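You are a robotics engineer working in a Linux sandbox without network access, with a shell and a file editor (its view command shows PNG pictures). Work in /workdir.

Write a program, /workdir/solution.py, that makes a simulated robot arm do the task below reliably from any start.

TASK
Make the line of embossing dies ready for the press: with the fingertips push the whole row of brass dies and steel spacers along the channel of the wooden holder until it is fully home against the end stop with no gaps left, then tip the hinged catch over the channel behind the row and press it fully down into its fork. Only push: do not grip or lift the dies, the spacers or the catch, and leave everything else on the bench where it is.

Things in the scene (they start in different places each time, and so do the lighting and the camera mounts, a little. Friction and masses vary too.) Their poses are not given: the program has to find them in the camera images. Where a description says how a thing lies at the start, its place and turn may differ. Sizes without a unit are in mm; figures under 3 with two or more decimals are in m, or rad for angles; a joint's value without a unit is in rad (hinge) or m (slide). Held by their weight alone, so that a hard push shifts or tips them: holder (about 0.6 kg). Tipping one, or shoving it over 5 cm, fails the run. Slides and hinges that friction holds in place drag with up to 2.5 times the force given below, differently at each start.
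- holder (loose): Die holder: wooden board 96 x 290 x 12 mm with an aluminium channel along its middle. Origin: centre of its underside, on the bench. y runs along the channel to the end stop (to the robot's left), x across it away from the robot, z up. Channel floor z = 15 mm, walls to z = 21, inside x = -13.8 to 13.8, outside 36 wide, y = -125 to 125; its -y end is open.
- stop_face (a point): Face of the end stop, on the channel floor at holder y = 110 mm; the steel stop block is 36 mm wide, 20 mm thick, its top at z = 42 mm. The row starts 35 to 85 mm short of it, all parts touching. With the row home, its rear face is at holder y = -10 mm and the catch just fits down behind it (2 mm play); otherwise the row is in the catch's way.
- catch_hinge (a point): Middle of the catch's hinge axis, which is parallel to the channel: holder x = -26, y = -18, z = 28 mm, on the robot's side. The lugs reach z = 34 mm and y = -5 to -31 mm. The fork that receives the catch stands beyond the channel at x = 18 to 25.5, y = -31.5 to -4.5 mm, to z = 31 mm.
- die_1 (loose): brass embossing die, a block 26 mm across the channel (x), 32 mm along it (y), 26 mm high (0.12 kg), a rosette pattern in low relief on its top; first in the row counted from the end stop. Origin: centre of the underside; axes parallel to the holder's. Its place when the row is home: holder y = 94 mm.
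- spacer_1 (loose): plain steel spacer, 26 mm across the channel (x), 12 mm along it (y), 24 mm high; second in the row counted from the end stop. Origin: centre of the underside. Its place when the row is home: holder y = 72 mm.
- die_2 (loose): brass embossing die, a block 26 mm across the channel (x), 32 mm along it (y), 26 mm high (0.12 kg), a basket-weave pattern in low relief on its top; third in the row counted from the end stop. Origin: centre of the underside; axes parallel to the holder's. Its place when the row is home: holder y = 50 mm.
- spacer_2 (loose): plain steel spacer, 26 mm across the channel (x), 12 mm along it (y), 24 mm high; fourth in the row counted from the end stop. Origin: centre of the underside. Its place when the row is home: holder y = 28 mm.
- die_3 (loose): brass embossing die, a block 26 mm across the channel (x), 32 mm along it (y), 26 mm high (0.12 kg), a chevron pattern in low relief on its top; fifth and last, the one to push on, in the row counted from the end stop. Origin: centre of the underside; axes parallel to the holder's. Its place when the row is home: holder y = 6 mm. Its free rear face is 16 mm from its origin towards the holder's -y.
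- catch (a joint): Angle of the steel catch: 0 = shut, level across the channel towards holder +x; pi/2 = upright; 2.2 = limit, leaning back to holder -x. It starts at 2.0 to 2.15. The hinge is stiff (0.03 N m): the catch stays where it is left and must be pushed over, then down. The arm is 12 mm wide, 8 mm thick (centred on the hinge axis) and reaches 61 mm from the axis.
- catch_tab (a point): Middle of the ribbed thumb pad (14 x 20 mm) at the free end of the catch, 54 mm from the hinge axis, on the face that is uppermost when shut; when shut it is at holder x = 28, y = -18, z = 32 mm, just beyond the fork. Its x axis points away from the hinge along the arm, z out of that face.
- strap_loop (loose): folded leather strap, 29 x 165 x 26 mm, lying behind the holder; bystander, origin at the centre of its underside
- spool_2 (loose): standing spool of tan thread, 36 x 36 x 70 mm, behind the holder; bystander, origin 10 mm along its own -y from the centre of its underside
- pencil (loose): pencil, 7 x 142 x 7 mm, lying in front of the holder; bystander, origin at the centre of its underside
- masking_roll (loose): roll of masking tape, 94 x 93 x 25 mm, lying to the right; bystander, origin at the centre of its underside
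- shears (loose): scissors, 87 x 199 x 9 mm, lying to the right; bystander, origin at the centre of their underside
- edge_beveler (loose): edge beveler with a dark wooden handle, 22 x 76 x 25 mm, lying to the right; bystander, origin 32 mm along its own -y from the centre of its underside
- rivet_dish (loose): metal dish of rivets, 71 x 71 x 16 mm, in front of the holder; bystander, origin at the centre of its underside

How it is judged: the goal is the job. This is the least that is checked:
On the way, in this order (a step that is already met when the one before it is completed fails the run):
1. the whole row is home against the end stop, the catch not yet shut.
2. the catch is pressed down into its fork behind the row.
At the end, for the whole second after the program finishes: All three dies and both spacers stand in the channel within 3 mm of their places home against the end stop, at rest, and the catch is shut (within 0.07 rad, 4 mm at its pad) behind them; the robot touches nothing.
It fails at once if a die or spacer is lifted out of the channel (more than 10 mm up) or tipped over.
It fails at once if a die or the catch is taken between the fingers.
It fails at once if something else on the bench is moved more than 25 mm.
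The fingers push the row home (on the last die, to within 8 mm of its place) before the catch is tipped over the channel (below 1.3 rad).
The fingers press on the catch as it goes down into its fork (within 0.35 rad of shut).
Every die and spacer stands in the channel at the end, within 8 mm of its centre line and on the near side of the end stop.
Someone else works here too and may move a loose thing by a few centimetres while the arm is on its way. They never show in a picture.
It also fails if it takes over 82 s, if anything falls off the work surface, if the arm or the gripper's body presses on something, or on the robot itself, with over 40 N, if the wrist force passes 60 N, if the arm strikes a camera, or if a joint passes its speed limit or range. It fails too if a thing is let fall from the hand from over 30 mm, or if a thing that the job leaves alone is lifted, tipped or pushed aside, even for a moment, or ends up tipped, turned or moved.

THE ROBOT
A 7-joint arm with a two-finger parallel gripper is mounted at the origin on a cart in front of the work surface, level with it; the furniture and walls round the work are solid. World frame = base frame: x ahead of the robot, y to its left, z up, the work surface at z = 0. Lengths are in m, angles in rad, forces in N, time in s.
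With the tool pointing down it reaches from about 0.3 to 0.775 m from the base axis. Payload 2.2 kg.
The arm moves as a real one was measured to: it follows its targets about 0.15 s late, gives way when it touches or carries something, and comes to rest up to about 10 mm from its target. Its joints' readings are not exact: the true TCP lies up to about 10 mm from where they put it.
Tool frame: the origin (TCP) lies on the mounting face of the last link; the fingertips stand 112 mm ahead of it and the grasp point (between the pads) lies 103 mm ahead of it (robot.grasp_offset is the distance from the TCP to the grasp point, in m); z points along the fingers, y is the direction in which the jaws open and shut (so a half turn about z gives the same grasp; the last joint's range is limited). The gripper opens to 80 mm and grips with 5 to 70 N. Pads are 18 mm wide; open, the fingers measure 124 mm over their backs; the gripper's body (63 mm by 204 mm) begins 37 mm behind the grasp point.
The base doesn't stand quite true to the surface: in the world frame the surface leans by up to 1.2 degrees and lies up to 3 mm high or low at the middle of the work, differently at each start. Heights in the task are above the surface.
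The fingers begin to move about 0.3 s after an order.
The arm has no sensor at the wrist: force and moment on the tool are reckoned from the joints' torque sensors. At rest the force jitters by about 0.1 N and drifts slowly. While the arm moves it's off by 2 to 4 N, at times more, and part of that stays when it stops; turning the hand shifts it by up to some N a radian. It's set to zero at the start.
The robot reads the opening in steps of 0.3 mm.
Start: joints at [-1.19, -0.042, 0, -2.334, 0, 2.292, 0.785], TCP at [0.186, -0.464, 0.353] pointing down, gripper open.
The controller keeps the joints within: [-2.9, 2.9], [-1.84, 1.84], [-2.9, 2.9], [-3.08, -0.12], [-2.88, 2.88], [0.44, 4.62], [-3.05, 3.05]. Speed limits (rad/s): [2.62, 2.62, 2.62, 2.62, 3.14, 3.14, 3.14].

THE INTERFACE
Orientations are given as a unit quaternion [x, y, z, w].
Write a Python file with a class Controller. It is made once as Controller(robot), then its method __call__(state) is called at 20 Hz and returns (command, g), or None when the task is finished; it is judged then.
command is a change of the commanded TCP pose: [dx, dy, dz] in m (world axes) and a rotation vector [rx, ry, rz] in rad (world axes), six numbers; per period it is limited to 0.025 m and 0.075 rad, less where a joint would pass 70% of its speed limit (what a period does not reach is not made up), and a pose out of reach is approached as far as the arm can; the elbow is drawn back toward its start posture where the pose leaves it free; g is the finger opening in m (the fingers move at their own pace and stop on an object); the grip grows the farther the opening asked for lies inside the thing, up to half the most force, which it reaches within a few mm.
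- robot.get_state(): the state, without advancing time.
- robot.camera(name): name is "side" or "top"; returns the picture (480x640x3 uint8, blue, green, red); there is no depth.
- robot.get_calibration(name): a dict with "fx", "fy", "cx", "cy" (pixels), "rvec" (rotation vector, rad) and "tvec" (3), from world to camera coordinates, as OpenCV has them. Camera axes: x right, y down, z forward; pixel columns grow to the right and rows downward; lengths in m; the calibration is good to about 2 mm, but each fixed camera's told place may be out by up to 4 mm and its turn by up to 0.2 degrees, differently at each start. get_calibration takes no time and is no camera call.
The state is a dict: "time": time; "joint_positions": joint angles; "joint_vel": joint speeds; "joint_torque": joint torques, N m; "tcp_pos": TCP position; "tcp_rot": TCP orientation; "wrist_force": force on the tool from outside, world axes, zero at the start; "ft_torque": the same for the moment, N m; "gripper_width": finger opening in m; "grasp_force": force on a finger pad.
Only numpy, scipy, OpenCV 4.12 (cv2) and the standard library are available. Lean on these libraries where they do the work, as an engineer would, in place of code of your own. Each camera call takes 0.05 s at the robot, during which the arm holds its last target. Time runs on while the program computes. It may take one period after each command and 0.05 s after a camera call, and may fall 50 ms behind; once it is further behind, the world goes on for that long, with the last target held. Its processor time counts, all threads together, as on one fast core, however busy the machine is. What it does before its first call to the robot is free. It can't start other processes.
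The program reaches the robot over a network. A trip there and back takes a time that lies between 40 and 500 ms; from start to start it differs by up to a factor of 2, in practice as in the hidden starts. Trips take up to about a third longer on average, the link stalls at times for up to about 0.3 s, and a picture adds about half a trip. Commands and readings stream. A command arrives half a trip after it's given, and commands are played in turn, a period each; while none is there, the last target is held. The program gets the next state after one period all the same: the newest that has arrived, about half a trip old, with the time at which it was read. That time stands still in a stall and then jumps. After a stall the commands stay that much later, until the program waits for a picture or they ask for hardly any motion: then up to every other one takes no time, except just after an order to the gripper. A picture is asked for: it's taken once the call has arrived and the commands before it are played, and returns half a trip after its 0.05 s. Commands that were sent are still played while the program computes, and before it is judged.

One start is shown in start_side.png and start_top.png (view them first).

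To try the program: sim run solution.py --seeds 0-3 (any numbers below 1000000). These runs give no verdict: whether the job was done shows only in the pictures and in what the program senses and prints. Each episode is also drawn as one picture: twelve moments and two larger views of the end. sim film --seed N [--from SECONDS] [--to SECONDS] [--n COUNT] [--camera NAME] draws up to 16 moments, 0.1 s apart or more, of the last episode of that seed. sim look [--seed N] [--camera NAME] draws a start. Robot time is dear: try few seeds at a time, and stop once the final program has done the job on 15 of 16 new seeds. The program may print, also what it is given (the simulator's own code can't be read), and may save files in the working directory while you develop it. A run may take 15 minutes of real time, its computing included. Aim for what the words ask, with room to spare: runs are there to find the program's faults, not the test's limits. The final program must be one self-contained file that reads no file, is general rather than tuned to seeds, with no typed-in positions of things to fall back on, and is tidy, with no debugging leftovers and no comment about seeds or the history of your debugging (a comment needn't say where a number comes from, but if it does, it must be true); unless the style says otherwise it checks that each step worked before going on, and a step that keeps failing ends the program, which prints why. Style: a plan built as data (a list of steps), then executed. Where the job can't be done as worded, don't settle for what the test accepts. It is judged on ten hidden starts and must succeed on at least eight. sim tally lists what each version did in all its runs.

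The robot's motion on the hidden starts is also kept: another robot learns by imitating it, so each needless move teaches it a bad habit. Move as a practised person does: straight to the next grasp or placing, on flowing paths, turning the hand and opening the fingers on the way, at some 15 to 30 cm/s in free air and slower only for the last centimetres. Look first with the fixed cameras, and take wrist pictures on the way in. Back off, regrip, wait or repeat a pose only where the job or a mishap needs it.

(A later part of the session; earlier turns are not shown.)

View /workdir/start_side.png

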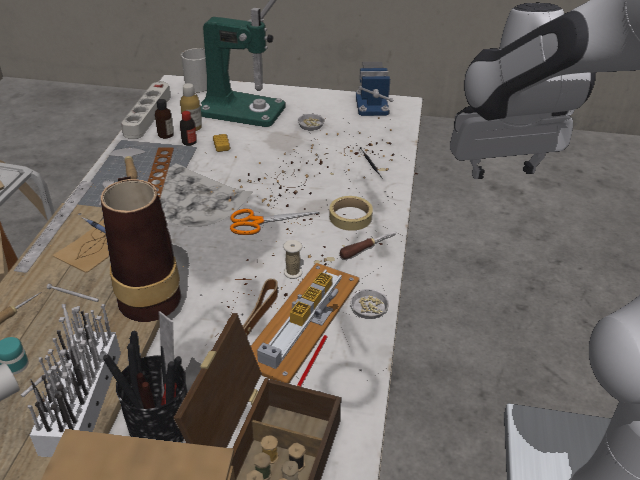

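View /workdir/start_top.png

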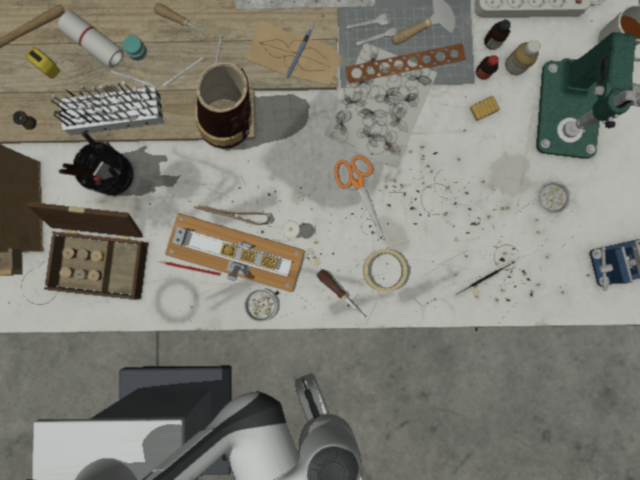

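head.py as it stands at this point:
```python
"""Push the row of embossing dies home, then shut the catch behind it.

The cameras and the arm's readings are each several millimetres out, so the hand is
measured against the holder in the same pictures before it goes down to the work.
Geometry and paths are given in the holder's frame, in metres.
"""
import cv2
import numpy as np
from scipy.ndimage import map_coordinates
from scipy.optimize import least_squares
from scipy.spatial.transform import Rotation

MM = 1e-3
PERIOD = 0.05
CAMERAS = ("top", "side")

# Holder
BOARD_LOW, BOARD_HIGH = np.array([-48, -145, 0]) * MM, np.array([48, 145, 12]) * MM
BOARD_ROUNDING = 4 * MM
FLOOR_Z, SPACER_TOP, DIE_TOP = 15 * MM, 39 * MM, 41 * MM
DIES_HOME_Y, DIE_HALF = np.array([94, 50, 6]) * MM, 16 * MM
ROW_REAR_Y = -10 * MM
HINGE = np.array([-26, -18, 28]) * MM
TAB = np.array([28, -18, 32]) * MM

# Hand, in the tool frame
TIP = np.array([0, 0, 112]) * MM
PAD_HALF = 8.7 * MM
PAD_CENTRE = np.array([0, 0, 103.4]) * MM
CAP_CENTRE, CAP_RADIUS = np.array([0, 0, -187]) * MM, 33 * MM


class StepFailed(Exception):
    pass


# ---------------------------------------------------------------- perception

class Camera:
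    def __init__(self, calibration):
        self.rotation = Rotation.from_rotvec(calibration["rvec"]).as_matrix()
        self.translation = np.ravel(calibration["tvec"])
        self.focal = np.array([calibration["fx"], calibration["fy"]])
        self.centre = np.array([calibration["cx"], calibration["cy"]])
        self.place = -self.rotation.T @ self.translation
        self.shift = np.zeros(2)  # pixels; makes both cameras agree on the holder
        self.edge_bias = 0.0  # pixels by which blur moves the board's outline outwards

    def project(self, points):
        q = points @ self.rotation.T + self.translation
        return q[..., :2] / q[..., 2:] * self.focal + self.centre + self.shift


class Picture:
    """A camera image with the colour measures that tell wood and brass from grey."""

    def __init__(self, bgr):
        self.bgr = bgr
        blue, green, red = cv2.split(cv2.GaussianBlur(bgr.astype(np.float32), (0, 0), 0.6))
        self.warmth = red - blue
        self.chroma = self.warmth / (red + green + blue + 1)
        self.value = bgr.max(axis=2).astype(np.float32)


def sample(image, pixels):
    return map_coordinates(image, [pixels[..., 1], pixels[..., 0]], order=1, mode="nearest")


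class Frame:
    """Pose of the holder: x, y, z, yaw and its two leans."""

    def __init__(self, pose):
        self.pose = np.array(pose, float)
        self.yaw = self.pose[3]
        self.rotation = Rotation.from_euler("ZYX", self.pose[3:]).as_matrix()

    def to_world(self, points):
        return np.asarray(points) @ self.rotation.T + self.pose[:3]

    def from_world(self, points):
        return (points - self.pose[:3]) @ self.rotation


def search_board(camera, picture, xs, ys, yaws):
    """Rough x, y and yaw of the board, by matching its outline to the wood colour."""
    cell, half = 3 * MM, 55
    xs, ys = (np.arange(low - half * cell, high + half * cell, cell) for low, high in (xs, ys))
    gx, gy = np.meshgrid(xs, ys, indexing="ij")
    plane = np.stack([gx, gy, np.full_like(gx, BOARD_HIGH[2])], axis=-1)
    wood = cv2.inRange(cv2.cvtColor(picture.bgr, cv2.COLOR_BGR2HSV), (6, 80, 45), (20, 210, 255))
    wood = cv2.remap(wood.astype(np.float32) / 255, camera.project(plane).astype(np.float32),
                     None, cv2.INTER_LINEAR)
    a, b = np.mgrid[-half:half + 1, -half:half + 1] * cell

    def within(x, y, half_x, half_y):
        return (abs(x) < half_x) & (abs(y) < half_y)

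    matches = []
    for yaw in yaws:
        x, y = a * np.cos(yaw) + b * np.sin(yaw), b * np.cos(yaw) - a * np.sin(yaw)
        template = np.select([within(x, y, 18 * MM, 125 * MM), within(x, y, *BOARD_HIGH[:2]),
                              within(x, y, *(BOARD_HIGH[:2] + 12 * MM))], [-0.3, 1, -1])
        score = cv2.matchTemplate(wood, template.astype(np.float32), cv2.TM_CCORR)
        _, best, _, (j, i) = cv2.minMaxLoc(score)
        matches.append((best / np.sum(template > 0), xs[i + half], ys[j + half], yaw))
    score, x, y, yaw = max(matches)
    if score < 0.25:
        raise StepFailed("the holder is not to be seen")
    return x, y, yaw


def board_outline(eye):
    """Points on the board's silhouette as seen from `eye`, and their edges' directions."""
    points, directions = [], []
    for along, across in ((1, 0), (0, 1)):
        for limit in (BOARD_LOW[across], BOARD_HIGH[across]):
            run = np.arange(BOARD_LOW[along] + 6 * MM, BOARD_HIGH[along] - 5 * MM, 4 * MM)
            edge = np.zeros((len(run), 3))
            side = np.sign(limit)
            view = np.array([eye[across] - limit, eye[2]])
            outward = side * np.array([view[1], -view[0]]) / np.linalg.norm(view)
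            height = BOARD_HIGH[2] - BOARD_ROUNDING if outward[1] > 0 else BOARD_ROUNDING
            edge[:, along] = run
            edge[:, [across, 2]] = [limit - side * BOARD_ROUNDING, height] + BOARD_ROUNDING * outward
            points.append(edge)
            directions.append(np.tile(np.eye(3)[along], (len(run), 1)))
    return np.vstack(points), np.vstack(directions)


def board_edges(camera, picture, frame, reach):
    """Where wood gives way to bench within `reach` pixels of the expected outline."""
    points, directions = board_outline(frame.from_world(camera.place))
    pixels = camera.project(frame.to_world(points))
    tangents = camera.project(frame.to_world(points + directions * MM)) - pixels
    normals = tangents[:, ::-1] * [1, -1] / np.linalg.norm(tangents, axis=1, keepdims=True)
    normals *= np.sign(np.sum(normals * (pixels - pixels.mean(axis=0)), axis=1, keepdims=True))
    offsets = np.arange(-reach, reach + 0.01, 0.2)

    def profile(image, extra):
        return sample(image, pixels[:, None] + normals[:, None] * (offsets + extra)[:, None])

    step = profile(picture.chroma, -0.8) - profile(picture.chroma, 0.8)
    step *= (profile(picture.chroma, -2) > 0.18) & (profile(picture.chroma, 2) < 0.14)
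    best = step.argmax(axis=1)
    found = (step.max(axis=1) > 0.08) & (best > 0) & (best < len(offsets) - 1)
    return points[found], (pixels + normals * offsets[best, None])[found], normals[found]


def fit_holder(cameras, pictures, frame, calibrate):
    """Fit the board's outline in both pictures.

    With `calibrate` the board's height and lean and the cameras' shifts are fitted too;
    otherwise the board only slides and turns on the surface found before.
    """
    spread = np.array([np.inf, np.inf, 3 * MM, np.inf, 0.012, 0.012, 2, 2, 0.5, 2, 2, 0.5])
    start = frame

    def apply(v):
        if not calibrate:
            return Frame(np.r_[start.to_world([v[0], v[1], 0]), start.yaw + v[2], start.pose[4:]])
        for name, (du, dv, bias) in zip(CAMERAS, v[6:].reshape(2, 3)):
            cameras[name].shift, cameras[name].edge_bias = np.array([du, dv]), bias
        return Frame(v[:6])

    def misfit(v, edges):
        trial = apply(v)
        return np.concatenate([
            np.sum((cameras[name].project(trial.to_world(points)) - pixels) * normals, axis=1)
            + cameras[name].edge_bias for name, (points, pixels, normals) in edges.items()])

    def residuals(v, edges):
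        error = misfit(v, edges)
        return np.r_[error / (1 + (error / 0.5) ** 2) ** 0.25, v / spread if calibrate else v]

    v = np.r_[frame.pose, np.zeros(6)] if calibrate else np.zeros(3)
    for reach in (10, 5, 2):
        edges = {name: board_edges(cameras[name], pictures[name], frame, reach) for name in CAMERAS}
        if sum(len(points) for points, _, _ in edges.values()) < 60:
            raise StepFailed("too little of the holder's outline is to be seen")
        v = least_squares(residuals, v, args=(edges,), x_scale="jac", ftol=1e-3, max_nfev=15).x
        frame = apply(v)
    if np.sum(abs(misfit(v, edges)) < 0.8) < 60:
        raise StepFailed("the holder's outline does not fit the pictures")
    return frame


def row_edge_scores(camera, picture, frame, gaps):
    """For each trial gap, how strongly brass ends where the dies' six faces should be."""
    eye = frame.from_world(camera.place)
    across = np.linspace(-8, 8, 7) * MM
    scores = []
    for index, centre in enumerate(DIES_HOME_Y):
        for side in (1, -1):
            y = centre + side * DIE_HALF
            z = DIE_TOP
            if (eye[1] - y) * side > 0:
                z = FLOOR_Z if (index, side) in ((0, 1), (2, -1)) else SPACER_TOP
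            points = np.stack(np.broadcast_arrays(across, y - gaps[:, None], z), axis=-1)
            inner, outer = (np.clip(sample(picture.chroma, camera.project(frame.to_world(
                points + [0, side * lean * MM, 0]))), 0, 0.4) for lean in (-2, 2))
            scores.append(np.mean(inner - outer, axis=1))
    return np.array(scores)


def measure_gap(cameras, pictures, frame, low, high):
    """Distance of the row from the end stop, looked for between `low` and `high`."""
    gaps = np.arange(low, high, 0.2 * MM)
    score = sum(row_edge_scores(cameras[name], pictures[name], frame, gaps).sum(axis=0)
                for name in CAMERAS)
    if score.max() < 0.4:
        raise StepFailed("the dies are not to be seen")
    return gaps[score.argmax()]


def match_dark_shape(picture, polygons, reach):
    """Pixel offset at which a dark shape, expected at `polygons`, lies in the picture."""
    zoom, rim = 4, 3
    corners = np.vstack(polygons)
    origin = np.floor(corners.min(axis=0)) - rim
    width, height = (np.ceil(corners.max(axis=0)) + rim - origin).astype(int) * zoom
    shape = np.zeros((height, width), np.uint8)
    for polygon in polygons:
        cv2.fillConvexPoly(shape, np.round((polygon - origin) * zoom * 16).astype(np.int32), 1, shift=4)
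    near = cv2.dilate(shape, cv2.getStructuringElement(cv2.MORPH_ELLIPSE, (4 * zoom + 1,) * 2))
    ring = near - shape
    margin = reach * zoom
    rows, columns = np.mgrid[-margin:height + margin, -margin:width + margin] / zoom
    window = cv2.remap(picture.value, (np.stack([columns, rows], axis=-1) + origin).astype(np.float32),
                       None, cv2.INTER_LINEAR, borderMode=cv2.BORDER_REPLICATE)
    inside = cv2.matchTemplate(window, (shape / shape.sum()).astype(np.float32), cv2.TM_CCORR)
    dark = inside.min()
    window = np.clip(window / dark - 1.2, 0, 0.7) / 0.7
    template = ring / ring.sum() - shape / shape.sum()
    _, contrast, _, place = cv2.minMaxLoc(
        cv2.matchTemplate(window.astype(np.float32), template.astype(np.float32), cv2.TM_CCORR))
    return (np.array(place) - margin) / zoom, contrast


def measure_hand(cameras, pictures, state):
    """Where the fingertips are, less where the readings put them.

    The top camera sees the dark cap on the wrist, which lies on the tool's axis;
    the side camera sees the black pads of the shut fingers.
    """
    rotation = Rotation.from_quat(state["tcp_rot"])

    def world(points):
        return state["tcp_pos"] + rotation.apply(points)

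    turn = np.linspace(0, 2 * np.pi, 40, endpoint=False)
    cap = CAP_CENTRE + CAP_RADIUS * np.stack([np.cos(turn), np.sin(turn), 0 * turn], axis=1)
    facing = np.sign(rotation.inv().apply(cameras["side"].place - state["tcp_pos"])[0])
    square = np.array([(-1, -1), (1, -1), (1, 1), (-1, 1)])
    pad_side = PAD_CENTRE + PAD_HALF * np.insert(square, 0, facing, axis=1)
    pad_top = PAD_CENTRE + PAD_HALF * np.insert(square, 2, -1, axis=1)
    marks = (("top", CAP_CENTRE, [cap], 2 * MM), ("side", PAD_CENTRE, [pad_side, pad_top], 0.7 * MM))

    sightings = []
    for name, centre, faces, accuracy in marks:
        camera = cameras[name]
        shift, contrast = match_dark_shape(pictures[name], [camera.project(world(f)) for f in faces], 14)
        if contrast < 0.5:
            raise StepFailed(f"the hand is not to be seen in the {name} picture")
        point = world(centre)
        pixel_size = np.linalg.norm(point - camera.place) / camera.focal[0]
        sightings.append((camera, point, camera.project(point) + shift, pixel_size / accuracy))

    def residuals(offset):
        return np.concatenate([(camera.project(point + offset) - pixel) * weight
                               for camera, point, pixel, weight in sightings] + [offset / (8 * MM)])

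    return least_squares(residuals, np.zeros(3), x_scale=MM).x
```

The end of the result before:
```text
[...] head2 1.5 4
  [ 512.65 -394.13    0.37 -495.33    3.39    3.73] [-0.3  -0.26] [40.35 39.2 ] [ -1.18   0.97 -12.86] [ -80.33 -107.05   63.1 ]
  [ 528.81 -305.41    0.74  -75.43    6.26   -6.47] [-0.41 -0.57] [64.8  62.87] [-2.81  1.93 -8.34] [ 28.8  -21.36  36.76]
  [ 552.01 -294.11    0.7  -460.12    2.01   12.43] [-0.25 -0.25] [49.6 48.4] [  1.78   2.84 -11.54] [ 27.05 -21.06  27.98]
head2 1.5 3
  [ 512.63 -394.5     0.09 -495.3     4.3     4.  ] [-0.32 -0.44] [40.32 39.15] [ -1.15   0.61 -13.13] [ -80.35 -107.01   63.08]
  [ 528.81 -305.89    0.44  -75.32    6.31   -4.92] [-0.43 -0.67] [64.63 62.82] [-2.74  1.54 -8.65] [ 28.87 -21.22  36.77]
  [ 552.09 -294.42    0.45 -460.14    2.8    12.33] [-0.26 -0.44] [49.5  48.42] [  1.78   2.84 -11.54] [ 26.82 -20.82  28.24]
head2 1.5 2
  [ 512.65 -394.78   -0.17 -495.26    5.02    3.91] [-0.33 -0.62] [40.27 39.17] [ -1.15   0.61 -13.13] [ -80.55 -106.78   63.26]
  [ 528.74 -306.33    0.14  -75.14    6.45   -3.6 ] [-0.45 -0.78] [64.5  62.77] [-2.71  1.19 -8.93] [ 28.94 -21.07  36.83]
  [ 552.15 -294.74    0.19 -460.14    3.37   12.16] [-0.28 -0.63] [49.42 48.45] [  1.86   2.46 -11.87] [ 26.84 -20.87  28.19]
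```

```bash
cd /workdir; cat > tail.py <<'E'


def tab_is_down(camera, picture, frame):
    """Whether steel covers the wood that shows beyond the fork while the catch is open."""
    points = TAB + np.array([(x, y, 0) for x in (-1, 1, 3) for y in (-6, -3, 0, 3)]) * MM
    return np.mean(sample(picture.chroma, camera.project(frame.to_world(points))) < 0.15) > 0.7


# ---------------------------------------------------------------- the plan

class Waypoint(NamedTuple):
    """A place for the fingertips (mm, holder frame) and the speed to it (m/s)."""
    x: float
    y: float
    z: float
    speed: float
    behind_row: bool = False  # y counts from the row's rear face, wherever that is
    show_pads: bool = False  # the hand is turned for the side camera, not along the channel
    dwell: float = 0.0  # s
    retry_shift: tuple = (0, 0, 0)  # mm, added with each further try


class Step(NamedTuple):
    name: str
    path: tuple
    check: str  # the Controller method that looks at the result


FINGER_REACH = 19  # mm from the tool's axis to where a finger's back meets a die
HOME_Y = ROW_REAR_Y / MM - FINGER_REACH
PUSH_Z, CATCH_Y, CLEAR_Z = 32, -26, 104

# The arm is soft, so aiming a few millimetres into the end stop or the fork gives a few newtons.
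SURVEY = Step("find the holder", (), "find_holder")
APPROACH = Step("bring the hand to the open end", (
    Waypoint(-40, -125, 80, 0.25, show_pads=True, retry_shift=(-12, 0, 12)),
), "sight_hand")
PLAN = (
    SURVEY,
    APPROACH,
    Step("push the row home", (
        Waypoint(0, -FINGER_REACH - 24, 58, 0.15, behind_row=True),
        Waypoint(0, -FINGER_REACH - 16, PUSH_Z, 0.12, behind_row=True),
        Waypoint(0, HOME_Y - 10, PUSH_Z, 0.07),
        Waypoint(0, HOME_Y + 5, PUSH_Z, 0.025, dwell=0.4, retry_shift=(0, 3, 0)),
        Waypoint(0, HOME_Y - 8, 45, 0.10),
        Waypoint(-12, HOME_Y - 6, CLEAR_Z, 0.20),
        Waypoint(-78, CATCH_Y, CLEAR_Z, 0.20),
        Waypoint(-90, CATCH_Y, 62, 0.15),
    ), "check_row"),
    Step("shut the catch", (
        Waypoint(-90, CATCH_Y, 62, 0.15),
        Waypoint(-40, CATCH_Y, 65, 0.11),
        Waypoint(-15, CATCH_Y, 67, 0.11),
        Waypoint(8, CATCH_Y, 65, 0.11),
        Waypoint(25, CATCH_Y, 59, 0.09),
        Waypoint(33, CATCH_Y, 49, 0.06),
        Waypoint(33, CATCH_Y, 22, 0.04, dwell=0.4, retry_shift=(0, 0, -3)),
        Waypoint(30, CATCH_Y - 6, CLEAR_Z, 0.18),
    ), "check_catch"),
)
TRIES = 3
BLEND_TIME = 0.35  # s over which a path's corners are rounded
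SETTLE_TIME = 0.2  # s for the arm to catch up before a picture
TURN_SPEED = 1.0  # rad/s
PAD_VIEW_ANGLE = 0.6  # rad between the pads' sides and facing the side camera
FORCE_LIMIT = 25.0  # N
GAP_TOLERANCE = 1.2 * MM
PRESS_TOLERANCE = 4 * MM
SHUT = 0.0  # finger opening


def trajectory(start, legs):
    """Samples of x, y, z and yaw along legs of (goal, speed, dwell), corners rounded."""
    times, points = [0.0], [start]
    for goal, speed, dwell in legs:
        change = goal - points[-1]
        times.append(times[-1] + max(np.linalg.norm(change[:3]) / speed, abs(change[3]) / TURN_SPEED))
        times.append(times[-1] + dwell)
        points += [goal, goal]
    window = np.hanning(round(BLEND_TIME / PERIOD) + 3)[1:-1]
    ticks = np.arange(2 - len(window), np.ceil((times[-1] + SETTLE_TIME) / PERIOD) + len(window))
    return np.column_stack([np.convolve(np.interp(ticks * PERIOD, times, axis), window / window.sum(), "valid")
                            for axis in np.transpose(points)])


# ---------------------------------------------------------------- execution

class Controller:
    def __init__(self, robot):
        self.robot = robot
        self.cameras = {name: Camera(robot.get_calibration(name)) for name in CAMERAS}
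        self.state = robot.get_state()
        self.tcp = np.array(self.state["tcp_pos"])  # the commanded pose
        self.attitude = Rotation.from_quat(self.state["tcp_rot"])
        self.holder = None
        self.gap = None
        self.hand_offset = np.zeros(3)
        self.trail = []  # where the fingertips have been in this step, by the readings
        self.commands = self.run()

    def __call__(self, state):
        self.state = state
        return next(self.commands, None)

    def run(self):
        for step in PLAN:
            for attempt in range(TRIES):
                try:
                    if attempt and step not in (SURVEY, APPROACH):
                        yield from self.start_over(step)
                    yield from self.follow(step.path, attempt)
                    getattr(self, step.check)()
                    break
                except StepFailed as reason:
                    print(f"{step.name}, try {attempt + 1}: {reason}")
            else:
                print(f"stopped: could not {step.name}")
                if step is not SURVEY:
                    yield from self.follow([self.above_hand()], guarded=False)
                return
        print("done: the row is home and the catch is shut")

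    # motion

    def commanded_tip(self):
        x_axis = self.attitude.apply([1, 0, 0])
        return np.r_[self.tcp + self.attitude.apply(TIP), np.arctan2(x_axis[1], x_axis[0])]

    def above_hand(self):
        x, y, z = self.holder.from_world(self.commanded_tip()[:3] + self.hand_offset) / MM
        return Waypoint(x, y, max(z, CLEAR_Z), 0.15)

    def goal(self, waypoint, attempt):
        point = (np.array(waypoint[:3]) + attempt * np.array(waypoint.retry_shift)) * MM
        if waypoint.behind_row:
            point[1] += ROW_REAR_Y - self.gap
        point = self.holder.to_world(point)
        yaw = self.holder.yaw
        if waypoint.show_pads:
            dx, dy, _ = point - self.cameras["side"].place
            yaw = np.arctan2(dy, dx) + PAD_VIEW_ANGLE
        return np.r_[point - self.hand_offset, yaw]

    def follow(self, path, attempt=0, guarded=True):
        if not path:
            return
        legs = [(self.goal(waypoint, attempt), waypoint.speed, waypoint.dwell) for waypoint in path]
        self.trail = []
        for *tip, yaw in trajectory(self.commanded_tip(), legs):
            if guarded and np.linalg.norm(self.state["wrist_force"]) > FORCE_LIMIT:
                raise StepFailed("the hand has run into something")
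            self.trail.append(self.state["tcp_pos"] + Rotation.from_quat(self.state["tcp_rot"]).apply(TIP))
            attitude = Rotation.from_euler("xz", [np.pi, yaw])
            tcp = tip - attitude.apply(TIP)
            command = np.r_[tcp - self.tcp, (attitude * self.attitude.inv()).as_rotvec()]
            self.tcp, self.attitude = tcp, attitude
            yield command, SHUT

    def start_over(self, step):
        """After a mishap: lift clear, measure everything again and come in from above."""
        lookout = APPROACH.path[-1]._replace(z=CLEAR_Z)
        yield from self.follow([self.above_hand(), lookout], guarded=False)
        self.sight_hand()
        yield from self.follow([step.path[0]._replace(z=CLEAR_Z, speed=0.2)])

    # checks

    def look(self, names=CAMERAS):
        images = {name: self.robot.camera(name) for name in names}
        return {name: Picture(image) for name, image in images.items()}

    def find_holder(self):
        pictures = self.look()
        x, y, yaw = search_board(self.cameras, pictures, *WORK_AREA, np.radians(np.arange(-60, 61, 3)))
        self.holder = fit_holder(self.cameras, pictures, Frame([x, y, 0, yaw, 0, 0]), calibrate=True)

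    def track_holder(self, pictures):
        """Find the holder and the row again, as they may have been moved."""
        x, y, z, yaw, *lean = self.holder.pose
        x, y, yaw = search_board(self.cameras, pictures, (x - 0.07, x + 0.07), (y - 0.07, y + 0.07),
                                 yaw + np.radians(np.arange(-24, 25, 3)))
        self.holder = fit_holder(self.cameras, pictures, Frame([x, y, z, yaw, *lean]), calibrate=False)
        self.gap = measure_gap(self.cameras, pictures, self.holder)

    def sight_hand(self):
        pictures = self.look()
        state = self.robot.get_state()
        if state["gripper_width"] > 3 * MM:
            raise StepFailed("the fingers are not shut")
        self.track_holder(pictures)
        self.hand_offset = measure_hand(self.cameras, pictures, state)

    def check_row(self):
        self.track_holder(self.look())
        if self.gap > GAP_TOLERANCE:
            raise StepFailed(f"the row is {self.gap / MM:.1f} mm short of the end stop")

    def check_catch(self):
        picture = self.look(["side"])["side"]
        height = self.holder.from_world(np.array(self.trail) + self.hand_offset)[:, 2].min() - TAB[2]
        if height > PRESS_TOLERANCE:
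            raise StepFailed(f"the fingertips stopped {height / MM:.1f} mm too high")
        if not tab_is_down(self.cameras["side"], picture, self.holder):
            raise StepFailed("the catch is not to be seen in its fork")
E
python3 - <<'E'
s=open('head.py').read()
s=s.replace("import cv2\n","from typing import NamedTuple\n\nimport cv2\n",1)
s=s.replace('CAMERAS = ("top", "side")\n','CAMERAS = ("top", "side")\nWORK_AREA = (0.30, 0.78), (-0.65, 0.10)  # world x and y within which the holder is looked for\n')
s=s.replace("def search_board(camera, picture,","def search_board(cameras, pictures,")
a=s.index("    wood = cv2.inRange"); b=s.index("    a, b = np.mgrid")
s=s[:a]+'''    wood = np.mean([cv2.remap(picture.wood, cameras[name].project(plane).astype(np.float32), None,
                              cv2.INTER_LINEAR) for name, picture in pictures.items()], axis=0)
'''+s[b:]
s=s.replace("        self.bgr = bgr\n","").replace("""        self.warmth = red - blue
        self.chroma = self.warmth / (red + green + blue + 1)
""","""        self.chroma = (red - blue) / (red + green + blue + 1)
        wood = cv2.inRange(cv2.cvtColor(bgr, cv2.COLOR_BGR2HSV), (6, 80, 45), (20, 220, 255))
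        self.wood = wood.astype(np.float32) / 255
""")
s=s.replace('''def measure_gap(cameras, pictures, frame, low, high):
    """Distance of the row from the end stop, looked for between `low` and `high`."""
    gaps = np.arange(low, high, 0.2 * MM)''','''def measure_gap(cameras, pictures, frame):
    """Distance of the row from the end stop."""
    gaps = np.arange(-5, 100, 0.2) * MM''')
open('solution.py','w').write(s+open('tail.py').read())
E
cat > dbg.py <<'E'


import pickle, os
_C=Controller
class _R:
    def __init__(s,r,o): s.r=r; s.o=o
    def get_calibration(s,n): return s.r.get_calibration(n)
    def get_state(s): return s.r.get_state()
    def camera(s,n):
        im=s.r.camera(n); s.o.shots.append((n,im,s.r.get_state())); return im
class Controller(_C):
    def __init__(s,r):
        s.shots=[]; s.log=[]; s.notes=[]; s.cal={n:r.get_calibration(n) for n in CAMERAS}; super().__init__(_R(r,s)); np.set_printoptions(suppress=True,precision=1,linewidth=150)
    def __call__(s,st):
        n=len(s.shots); c=super().__call__(st)
        if len(s.shots)>n and s.holder is not None:
            s.notes.append((s.holder.pose.copy(),s.gap,s.hand_offset.copy())); print('%.1f'%st['time'],s.holder.pose*1e3,s.gap and round(s.gap*1e3,1),s.hand_offset*1e3)
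        s.log.append((st,s.tcp.copy(),s.attitude.as_quat(),len(s.notes)))
        if c is None:
            i=0
            while True:
                try: f=open(f'/workdir/d/r{i}.pkl','xb'); break
                except FileExistsError: i+=1
            print('dump',i); pickle.dump(dict(cal=s.cal,shots=s.shots,log=s.log,notes=s.notes),f); f.close()
        return c
E
cat solution.py dbg.py > dev.py; sim run dev.py --seeds 1,3-7
```

```text
seed 1: ran (15.07 s, 0.31 s of it while the program computed)
  peaks (forces smoothed over 0.04 s; joint_speed as a share of its limit): {'wrist_N': 8.72, 'joint_speed': 0.27}
  printed:
    0.0 [ 528.4 -305.8   -0.1  -75.6    7.1   -5.9] None [0. 0. 0.]
    2.8 [ 528.4 -305.8   -0.1  -75.7    7.1   -5.9] 63.8 [-2.8  2.2 -8.1]
    8.6 [ 528.5 -305.2   -0.1  -75.5    7.1   -5.9] 0.2 [-2.8  2.2 -8.1]
    done: the row is home and the catch is shut
    13.2 [ 528.5 -305.2   -0.1  -75.5    7.1   -5.9] 0.2 [-2.8  2.2 -8.1]
    dump 1
seed 3: ran (14.52 s, 0.32 s of it while the program computed)
  peaks (forces smoothed over 0.04 s; joint_speed as a share of its limit): {'wrist_N': 11.04, 'joint_speed': 0.27}
  printed:
    0.0 [ 567.4 -291.1   -0.  -238.8   -2.2    7.2] None [0. 0. 0.]
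    2.8 [ 567.3 -290.9   -0.  -240.3   -2.2    7.2] 63.2 [-2.2 -3.6 -8.3]
    8.2 [ 567.5 -290.5   -0.  -239.3   -2.2    7.2] -1.0 [-2.2 -3.6 -8.3]
    done: the row is home and the catch is shut
    12.6 [ 567.5 -290.5   -0.  -239.3   -2.2    7.2] -1.0 [-2.2 -3.6 -8.3]
    dump 2
seed 4: ran (8.71 s, 0.42 s of it while the program computed)
  peaks (forces smoothed over 0.04 s; joint_speed as a share of its limit): {'wrist_N': 1.48, 'joint_speed': 0.24}
  printed:
    0.0 [ 553.8 -344.3   -0.9 -466.9    3.1  -13.5] None [0. 0. 0.]
    bring the hand to the open end, try 1: the hand is not to be seen in the side picture
    2.5 [ 553.7 -344.2   -0.9 -468.7    3.1  -13.5] 66.4 [0. 0. 0.]
    bring the hand to the open end, try 2: the hand is not to be seen in the side picture
    4.0 [ 553.7 -344.2   -0.9 -468.7    3.1  -13.5] 66.6 [0. 0. 0.]
    bring the hand to the open end, try 3: the hand is not to be seen in the side picture
    stopped: could not bring the hand to the open end
    5.5 [ 553.7 -344.2   -0.9 -468.4    3.1  -13.5] 66.6 [0. 0. 0.]
    dump 0
seed 5: ran (14.32 s, 0.29 s of it while the program computed)
  peaks (forces smoothed over 0.04 s; joint_speed as a share of its limit): {'wrist_N': 7.98, 'joint_speed': 0.27}
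  printed:
    0.0 [ 603.2 -233.     0.1 -374.2    4.4    9.3] None [0. 0. 0.]
    3.1 [ 603.2 -232.9    0.1 -374.9    4.4    9.3] 66.6 [ -3.7  -2.  -12.6]
    8.3 [ 603.3 -232.7    0.1 -374.2    4.4    9.3] -0.2 [ -3.7  -2.  -12.6]
    done: the row is home and the catch is shut
    12.5 [ 603.3 -232.7    0.1 -374.2    4.4    9.3] -0.2 [ -3.7  -2.  -12.6]
    dump 3
seed 6: ran (8.52 s, 0.35 s of it while the program computed)
  peaks (forces smoothed over 0.04 s; joint_speed as a share of its limit): {'wrist_N': 2.38, 'joint_speed': 0.29}
  printed:
    0.0 [ 520.9 -285.5    0.9 -332.4    5.9   -3.5] None [0. 0. 0.]
    bring the hand to the open end, try 1: the hand is not to be seen in the top picture
    2.4 [ 520.9 -285.4    0.9 -332.9    5.9   -3.5] 53.4 [0. 0. 0.]
    bring the hand to the open end, try 2: the hand is not to be seen in the top picture
    3.9 [ 520.9 -285.4    0.9 -332.8    5.9   -3.5] 53.4 [0. 0. 0.]
    bring the hand to the open end, try 3: the hand is not to be seen in the top picture
    stopped: could not bring the hand to the open end
    5.2 [ 520.9 -285.5    0.8 -332.9    5.9   -3.5] 53.4 [0. 0. 0.]
    dump 4
seed 7: ran (8.63 s, 0.36 s of it while the program computed)
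  peaks (forces smoothed over 0.04 s; joint_speed as a share of its limit): {'wrist_N': 1.93, 'joint_speed': 0.28}
  printed:
    0.0 [ 562.4 -287.1    1.5 -399.1    1.3   11.6] None [0. 0. 0.]
    bring the hand to the open end, try 1: the hand is not to be seen in the side picture
    2.6 [ 562.3 -286.8    1.5 -401.3    1.3   11.6] 42.4 [0. 0. 0.]
    bring the hand to the open end, try 2: the hand is not to be seen in the side picture
    4.0 [ 562.3 -286.8    1.5 -401.3    1.3   11.6] 42.4 [0. 0. 0.]
    bring the hand to the open end, try 3: the hand is not to be seen in the side picture
    stopped: could not bring the hand to the open end
    5.4 [ 562.3 -286.9    1.5 -401.5    1.3   11.6] 42.4 [0. 0. 0.]
    dump 5
seed 1 drawn, picture: /workdir/pics/film_11_1.png
seed 3 drawn, picture: /workdir/pics/film_11_3.png
seed 4 drawn, picture: /workdir/pics/film_11_4.png
seed 5 drawn, picture: /workdir/pics/film_11_5.png
seed 6 drawn, picture: /workdir/pics/film_11_6.png
seed 7 drawn, picture: /workdir/pics/film_11_7.png
6 run
```

```bash
cd /workdir; cat > hm.py <<'E'
import sys,pickle,solution as S
from solution import *
np.set_printoptions(suppress=True,precision=2,linewidth=170)
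om=S.match_dark_shape; tiles=[]
def load(i):
    d=pickle.load(open(f'd/r{i}.pkl','rb')); cams={n:Camera(d['cal'][n]) for n in CAMERAS}
    def pic(k):
        o={}
        for n,im,st in d['shots'][k:k+2]: o[n]=Picture(im); o[n].bgr=im
        return o
    P=pic(0); x,y,a=search_board(cams,P,*WORK_AREA,np.radians(np.arange(-60,61,3)))
    F=fit_holder(cams,P,Frame([x,y,0,a,0,0]),True)
    return d,cams,pic,F
if __name__=='__main__':
  def m(p,polys,*a):
    sh,c=om(p,polys,*a); r=26; Z=6; o=np.round(np.vstack(polys).mean(0)+sh-r).astype(int)
    z=cv2.convertScaleAbs(cv2.resize(p.bgr[o[1]:o[1]+2*r,o[0]:o[0]+2*r],None,fx=Z,fy=Z,interpolation=cv2.INTER_NEAREST),alpha=1.4)
    for q in polys: cv2.polylines(z,[np.round((q+sh-o+.5)*Z-.5).astype(np.int32)],True,(0,255,0))
    cv2.putText(z,'%d %.2f'%(i,c),(5,20),0,.6,(0,0,255),2); tiles.append(z); print(i,sh,round(c,2),p.value[o[1]+r,o[0]+r]); return sh,1
  S.match_dark_shape=m
  for i in map(int,sys.argv[1:]):
    d,cams,pic,F=load(i); print(measure_hand(cams,pic(2),d['shots'][3][2])*1e3)
  while len(tiles)%6: tiles.append(tiles[0]*0)
  cv2.imwrite('z.png',np.vstack([np.hstack(tiles[k:k+6]) for k in range(0,len(tiles),6)]))
E
python3 hm.py 0 1 2 3 4 5
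```

View /workdir/z.png

```text
0 [-0.75  2.25] 0.62 84.0
0 [2. 6.] 0.43 48.0
[ -4.82   1.61 -12.35]
1 [-1.25  1.25] 0.79 77.0
1 [1.25 4.25] 0.77 42.0
[-2.78  2.24 -8.1 ]
2 [2.75 1.  ] 0.61 75.0
2 [1.5 2.5] 0.63 36.0
[-2.18 -3.55 -8.34]
3 [2.5  1.75] 0.55 83.0
3 [2.5  4.75] 0.6 36.0
[ -3.72  -1.97 -12.56]
4 [-0.25  0.5 ] 0.43 91.0
4 [0.5  4.75] 0.73 44.0
[-1.58  1.41 -9.93]
5 [1.5  1.25] 0.66 70.0
5 [1.5  4.75] 0.48 49.0
[ -2.72  -1.13 -11.55]
```

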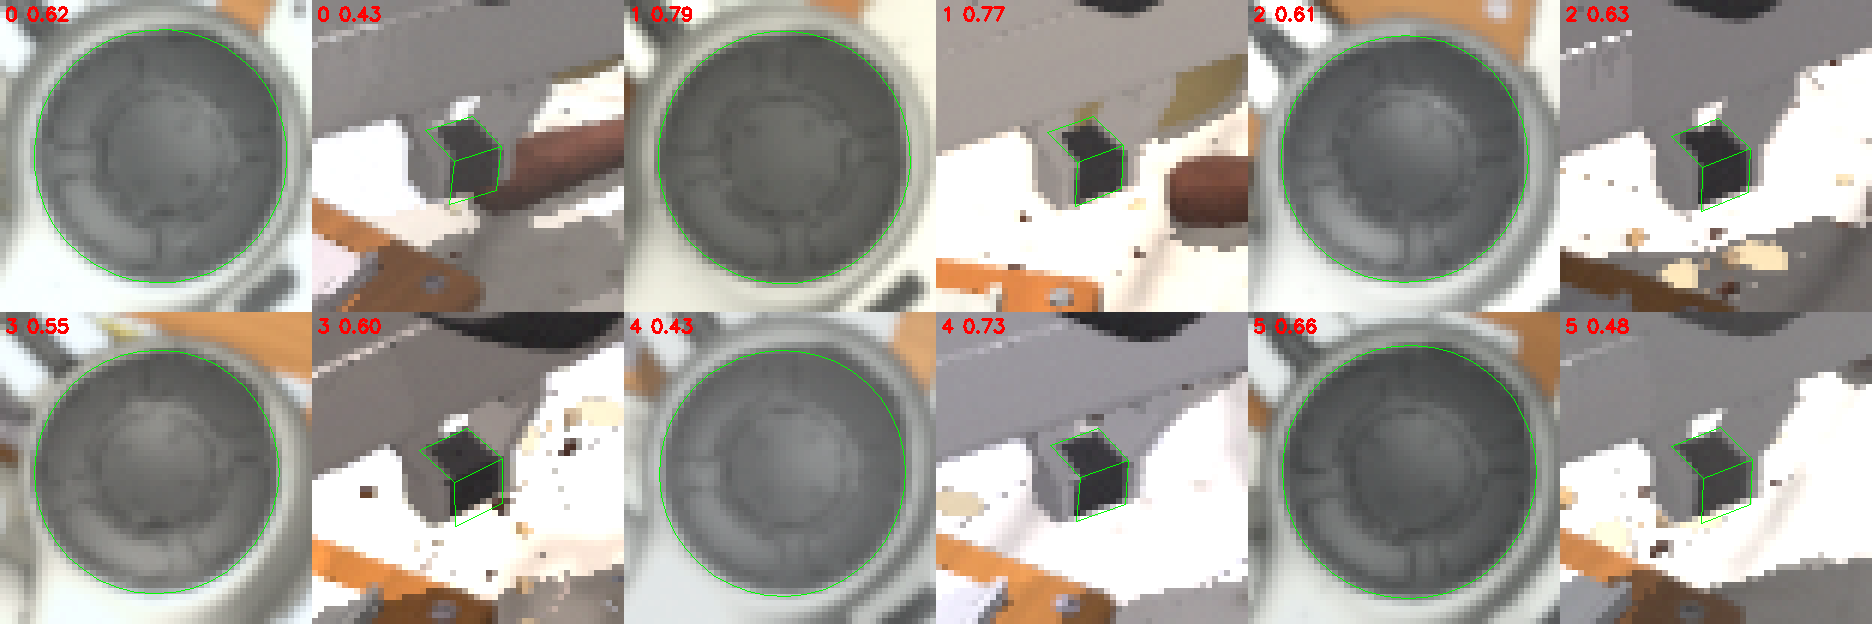

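```bash
cd /workdir; python3 - <<'E'
s=open('solution.py').read()
a=s.index("def match_dark_shape"); b=s.index("def measure_hand")
s=s[:a]+'''def match_dark_shape(picture, polygons):
    """Pixel offset at which a dark shape, expected at `polygons`, lies, and how well it fits."""
    zoom, rim, reach = 4, 3, 14
    corners = np.vstack(polygons)
    origin = np.floor(corners.min(axis=0)) - rim
    width, height = (np.ceil(corners.max(axis=0)) + rim - origin).astype(int) * zoom
    shape = np.zeros((height, width), np.uint8)
    for polygon in polygons:
        cv2.fillConvexPoly(shape, np.round((polygon - origin) * zoom * 16).astype(np.int32), 1, shift=4)
    ring = cv2.dilate(shape, cv2.getStructuringElement(cv2.MORPH_ELLIPSE, (4 * zoom + 1,) * 2)) - shape
    template = (ring / ring.sum() - shape / shape.sum()).astype(np.float32)
    margin = reach * zoom
    grid = np.stack(np.meshgrid(np.arange(-margin, width + margin), np.arange(-margin, height + margin)), axis=-1)
    grid = (grid / zoom + origin).astype(np.float32)

    def best_match(image):
        window = cv2.remap(image, grid, None, cv2.INTER_LINEAR, borderMode=cv2.BORDER_REPLICATE)
        _, fit, _, (column, row) = cv2.minMaxLoc(cv2.matchTemplate(window, template, cv2.TM_CCORR))
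        return np.array([column, row]), fit, window[row:row + height, column:column + width]

    # Match again with the grey levels clipped, so that a bright background does not pull the shape aside.
    _, _, patch = best_match(-1 / (picture.value + 10))
    patch = -1 / patch - 10
    dark, light = np.median(patch[shape > 0]), np.percentile(patch[ring > 0], 30)
    place, fit, _ = best_match(np.clip((picture.value - dark) / max(light - dark, 10), 0, 1))
    return (place - margin) / zoom, fit


'''+s[b:]
s=s.replace("for f in faces], 14)","for f in faces])")
open('solution.py','w').write(s)
E
cat > t4.py <<'E'
from hm import *
D=[load(i) for i in range(6)]; D=[(d,c,p(2),F) for d,c,p,F in D]
sq=np.array([(-1,-1),(1,-1),(1,1),(-1,1)])
def sc(h):
    o=[]
    for d,c,P,F in D:
        st=d['shots'][3][2]; R=Rotation.from_quat(st['tcp_rot']); f=np.sign(R.inv().apply(c['side'].place-st['tcp_pos'])[0])
        o.append(match_dark_shape(P['side'],[c['side'].project(st['tcp_pos']+R.apply(PAD_CENTRE+np.array(h)*MM*q)) for q in (np.insert(sq,0,f,axis=1),np.insert(sq,2,-1,axis=1))])[1])
    return np.array(o)
r=sorted([(sc((x,y,z)).mean(),x,y,z) for x in(7,7.5,8,8.5,9) for y in (7,7.5,8,8.5) for z in (7,7.5,8,8.5,9)])[::-1]; print(np.array(r[:6]),sc(r[0][1:]))
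E
python3 t4.py; python3 hm.py 0 1 2 3 4 5
```

View /workdir/z.png

```text
[[0.76 7.   8.   8.  ]
 [0.76 7.5  8.   7.5 ]
 [0.76 7.5  8.5  7.5 ]
 [0.75 7.   8.   7.5 ]
 [0.75 7.   8.5  8.  ]
 [0.75 7.   7.5  7.5 ]] [0.7  0.76 0.78 0.75 0.78 0.78]
0 [-0.5   1.75] 0.77 85.0
0 [1.75 5.75] 0.64 50.0
[ -4.24   1.19 -12.17]
1 [-1.25  1.  ] 0.83 77.0
1 [1.25 4.5 ] 0.72 42.0
[-2.75  2.23 -8.71]
2 [3.  0.5] 0.74 78.0
2 [1.25 2.25] 0.71 36.0
[-1.6  -3.97 -8.17]
3 [2.75 1.25] 0.74 83.0
3 [2.  4.5] 0.69 42.0
[ -2.79  -2.37 -12.42]
4 [ 0.5 -0.5] 0.72 93.0
4 [0.25 4.75] 0.71 44.0
[ -0.92   0.33 -10.93]
5 [1.75 0.75] 0.76 72.0
5 [0.75 4.75] 0.71 49.0
[ -1.39  -1.4  -12.  ]
```

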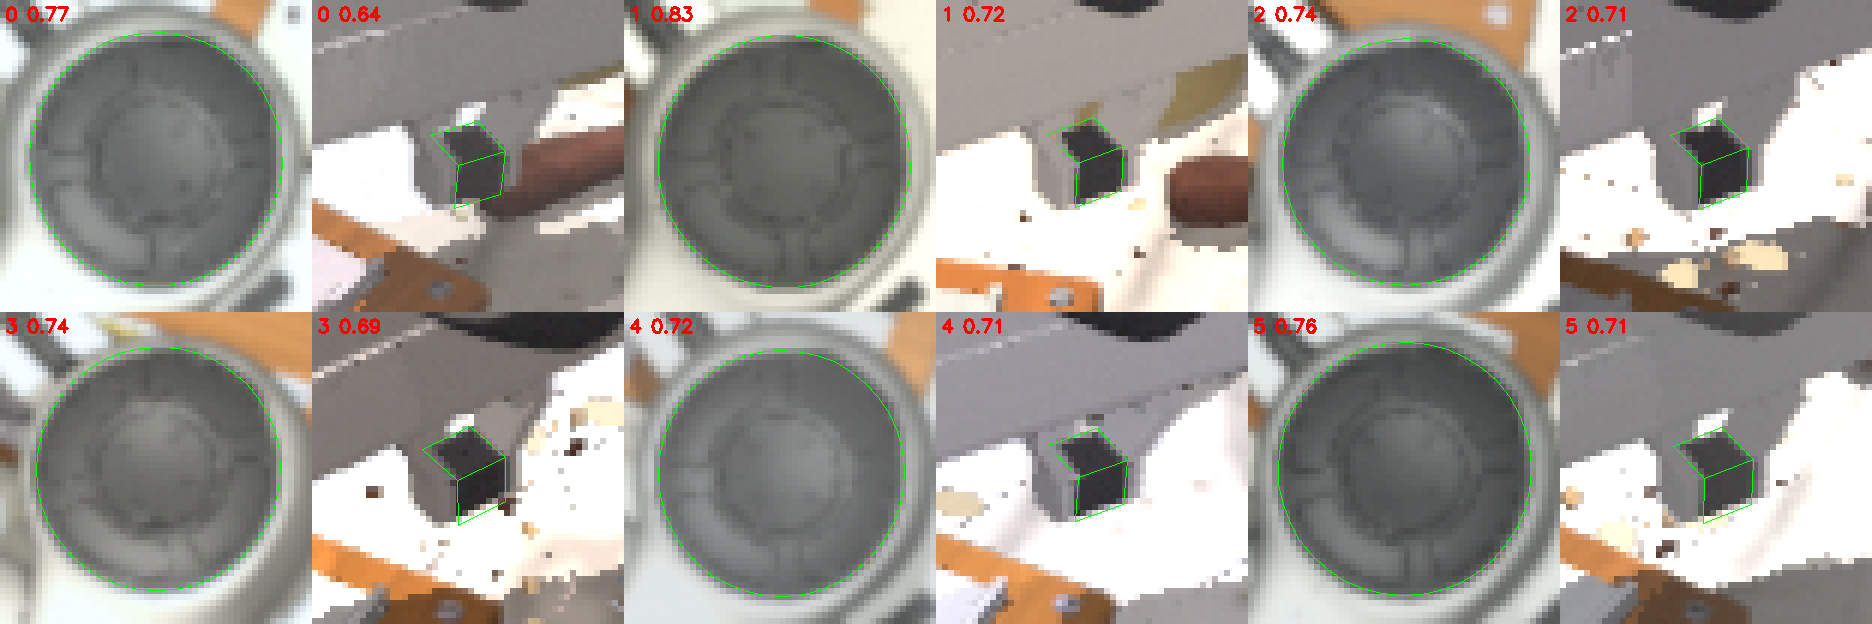

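```bash
cd /workdir; python3 - <<'E'
s=open('solution.py').read()
s=s.replace('''    ring = cv2.dilate(shape, cv2.getStructuringElement(cv2.MORPH_ELLIPSE, (4 * zoom + 1,) * 2)) - shape
    template = (ring / ring.sum() - shape / shape.sum()).astype(np.float32)
''','''    disc = cv2.getStructuringElement(cv2.MORPH_ELLIPSE, (4 * zoom + 1,) * 2)
    outside, inside = cv2.dilate(shape, disc) - shape, shape - cv2.erode(shape, disc)
    template = (outside / outside.sum() - inside / inside.sum()).astype(np.float32)
''').replace("patch[shape > 0]","patch[inside > 0]").replace("patch[ring > 0]","patch[outside > 0]")
s=s.replace("PAD_HALF = 8.7","PAD_HALF = 7.8").replace("103.4]","104]").replace("if contrast < 0.5","if fit < 0.4").replace("shift, contrast =","shift, fit =")
open('solution.py','w').write(s)
E
cat > an.py <<'E'
from hm import *
for i in map(int,sys.argv[1:]):
    d,cams,pic,F=load(i)
    if len(d['notes'])!=4 or d['notes'][2][1]>.01: print(i,'irregular'); continue
    off=measure_hand(cams,pic(2),d['shots'][3][2]); F1=Frame(d['notes'][1][0]); F2=Frame(d['notes'][2][0])
    tips=lambda k:np.array([l[0]['tcp_pos']+Rotation.from_quat(l[0]['tcp_rot']).apply(TIP) for l in d['log'] if l[3]==k])+off
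    t=F2.from_world(tips(2))*1e3; low=(t[:,2]<39)&(abs(t[:,0])<15); j=np.argmax(np.where(low,t[:,1],-1e3)); near=low&(t[:,1]>-50)
    u=F2.from_world(tips(3))*1e3; k=u[:,2].argmin(); 
    fz=[l[0]['wrist_force'][2] for l in d['log'] if l[3]==3]
    c=u[:k]; at=lambda z:c[np.argmax((c[:,2]<z)&(c[:,0]>0))]
    print(i,'off',off*1e3,'moved',np.round(Frame(d['notes'][0][0]).from_world(F1.pose[:3])[:2]*1e3,1),'shove',np.round(F1.from_world(F2.pose[:3])[:2]*1e3,1),'gap %.1f %.1f'%(d['notes'][1][1]*1e3,d['notes'][2][1]*1e3),'home',t[j].round(1),'x',t[near,0].min().round(1),t[near,0].max().round(1),'zmin',t[low,2].min().round(1),'| top',u[np.argmax(u[:,0]>-38)].round(0),'z44',at(44).round(0),'press',u[k].round(1),round(max(fz),1))
E
python3 hm.py 0 1 2 3 4 5; python3 an.py 1 2 3
```

```text
0 [-0.25  1.75] 0.7 85.0
0 [2.   5.25] 0.66 50.0
[ -4.55   0.74 -11.25]
1 [-1.25  1.  ] 0.72 77.0
1 [1.75 4.25] 0.72 42.0
[-3.57  2.12 -8.09]
2 [2.75 0.75] 0.69 75.0
2 [1.5 2. ] 0.71 36.0
[-2.1  -3.68 -7.26]
3 [2.75 1.25] 0.67 83.0
3 [2.   3.75] 0.69 42.0
[ -2.8   -2.61 -10.86]
4 [ 0.5 -0.5] 0.71 93.0
4 [0.5  4.25] 0.72 44.0
[-1.25  0.17 -9.81]
5 [1.75 0.75] 0.72 72.0
5 [1.   4.25] 0.71 49.0
[ -1.75  -1.55 -10.9 ]
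1 off [-3.57  2.12 -8.09] moved [-0. -0.] shove [0.  0.6] gap 63.8 0.2 home [  1.2 -28.5  28.2] x 1.1 2.2 zmin 28.0 | top [-33. -25.  72.] z44 [ 29. -24.  44.] press [ 27.6 -24.3  30. ] 12.2
2 off [-2.1  -3.68 -7.26] moved [-0.1  0.2] shove [0.  0.5] gap 63.2 -1.0 home [  1.8 -27.9  29.4] x 1.8 3.5 zmin 29.2 | top [-37. -26.  74.] z44 [ 29. -25.  43.] press [ 29.5 -25.6  31. ] 9.2
3 off [ -2.8   -2.61 -10.86] moved [0.  0.1] shove [0.  0.2] gap 66.6 -0.2 home [  1.2 -27.9  30.9] x 0.6 4.3 zmin 30.8 | top [-37. -27.  73.] z44 [ 30. -27.  44.] press [ 28.7 -26.9  30.6] 8.8
```

```bash
cd /workdir; sed -i 's/^FINGER_REACH = 19/FINGER_REACH = 18/; s/^PRESS_TOLERANCE = 4/PRESS_TOLERANCE = 3/; s/Waypoint(33, CATCH_Y, 22,/Waypoint(33, CATCH_Y, 23,/' solution.py; cat solution.py dbg.py > dev.py; sim run dev.py --seeds 4,6-11 | grep -vE '^    [0-9]|printed|drawn'; python3 an.py 6 7 8 9 10 11 12
```

```text
seed 4: ran (13.6 s, 0.31 s of it while the program computed)
  peaks (forces smoothed over 0.04 s; joint_speed as a share of its limit): {'wrist_N': 7.64, 'joint_speed': 0.28}
    done: the row is home and the catch is shut
    dump 6
seed 6: ran (13.27 s, 0.27 s of it while the program computed)
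  peaks (forces smoothed over 0.04 s; joint_speed as a share of its limit): {'wrist_N': 10.1, 'joint_speed': 0.26}
    done: the row is home and the catch is shut
    dump 8
seed 7: ran (13.36 s, 0.28 s of it while the program computed)
  peaks (forces smoothed over 0.04 s; joint_speed as a share of its limit): {'wrist_N': 7.82, 'joint_speed': 0.27}
    done: the row is home and the catch is shut
    dump 7
seed 8: ran (14.74 s, 0.33 s of it while the program computed)
  peaks (forces smoothed over 0.04 s; joint_speed as a share of its limit): {'wrist_N': 9.23, 'joint_speed': 0.27}
    done: the row is home and the catch is shut
    dump 9
seed 9: ran (21.57 s, 0.4 s of it while the program computed)
  peaks (forces smoothed over 0.04 s; joint_speed as a share of its limit): {'wrist_N': 11.35, 'joint_speed': 0.28}
    shut the catch, try 1: the fingertips stopped 4.4 mm too high
    done: the row is home and the catch is shut
    dump 11
seed 10: ran (27.43 s, 0.57 s of it while the program computed)
  peaks (forces smoothed over 0.04 s; joint_speed as a share of its limit): {'wrist_N': 3.67, 'joint_speed': 0.29}
    push the row home, try 1: the row is 2.0 mm short of the end stop
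    push the row home, try 2: the row is 2.0 mm short of the end stop
    push the row home, try 3: the row is 2.0 mm short of the end stop
    stopped: could not push the row home
    dump 12
seed 11: ran (13.83 s, 0.28 s of it while the program computed)
  peaks (forces smoothed over 0.04 s; joint_speed as a share of its limit): {'wrist_N': 7.16, 'joint_speed': 0.31}
    done: the row is home and the catch is shut
    dump 10
7 run
6 off [ -4.55   0.74 -11.25] moved [-0.1  0.1] shove [0.1 0.5] gap 66.4 -0.2 home [  1.5 -27.4  29.3] x 1.0 4.1 zmin 29.2 | top [-34. -26.  71.] z44 [ 29. -26.  42.] press [ 28.  -26.   30.8] 8.1
7 off [ -1.75  -1.55 -10.9 ] moved [-0.2  0.2] shove [0.6 2.2] gap 42.4 0.2 home [ -0.7 -29.3  29.9] x -2.9 1.9 zmin 29.8 | top [-34. -26.  72.] z44 [ 29. -26.  43.] press [ 28.3 -26.1  30.6] 10.2
8 off [-1.25  0.17 -9.81] moved [-0.   0.1] shove [0.2 0.6] gap 53.4 -0.6 home [  0.9 -28.1  29.1] x 0.6 2.8 zmin 29.0 | top [-35. -26.  73.] z44 [ 29. -26.  43.] press [ 28.4 -25.5  30.4] 11.3
9 off [-4.52 -3.36 -5.67] moved [-0.1  0. ] shove [0.  0.5] gap 64.8 -1.2 home [  1.6 -26.9  28.1] x 1.6 3.5 zmin 27.9 | top [-35. -25.  72.] z44 [ 29. -25.  42.] press [ 27.8 -24.7  30.1] 11.9
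10 off [-1.8   0.31 -6.63] moved [-0.  0.] shove [0.2 1.1] gap 38.4 -0.6 home [  1.7 -27.6  29.8] x -0.3 3.2 zmin 29.7 | top [-35. -26.  71.] z44 [ 29. -26.  43.] press [ 28.1 -26.   31.4] 13.1
11 irregular
12 irregular
```

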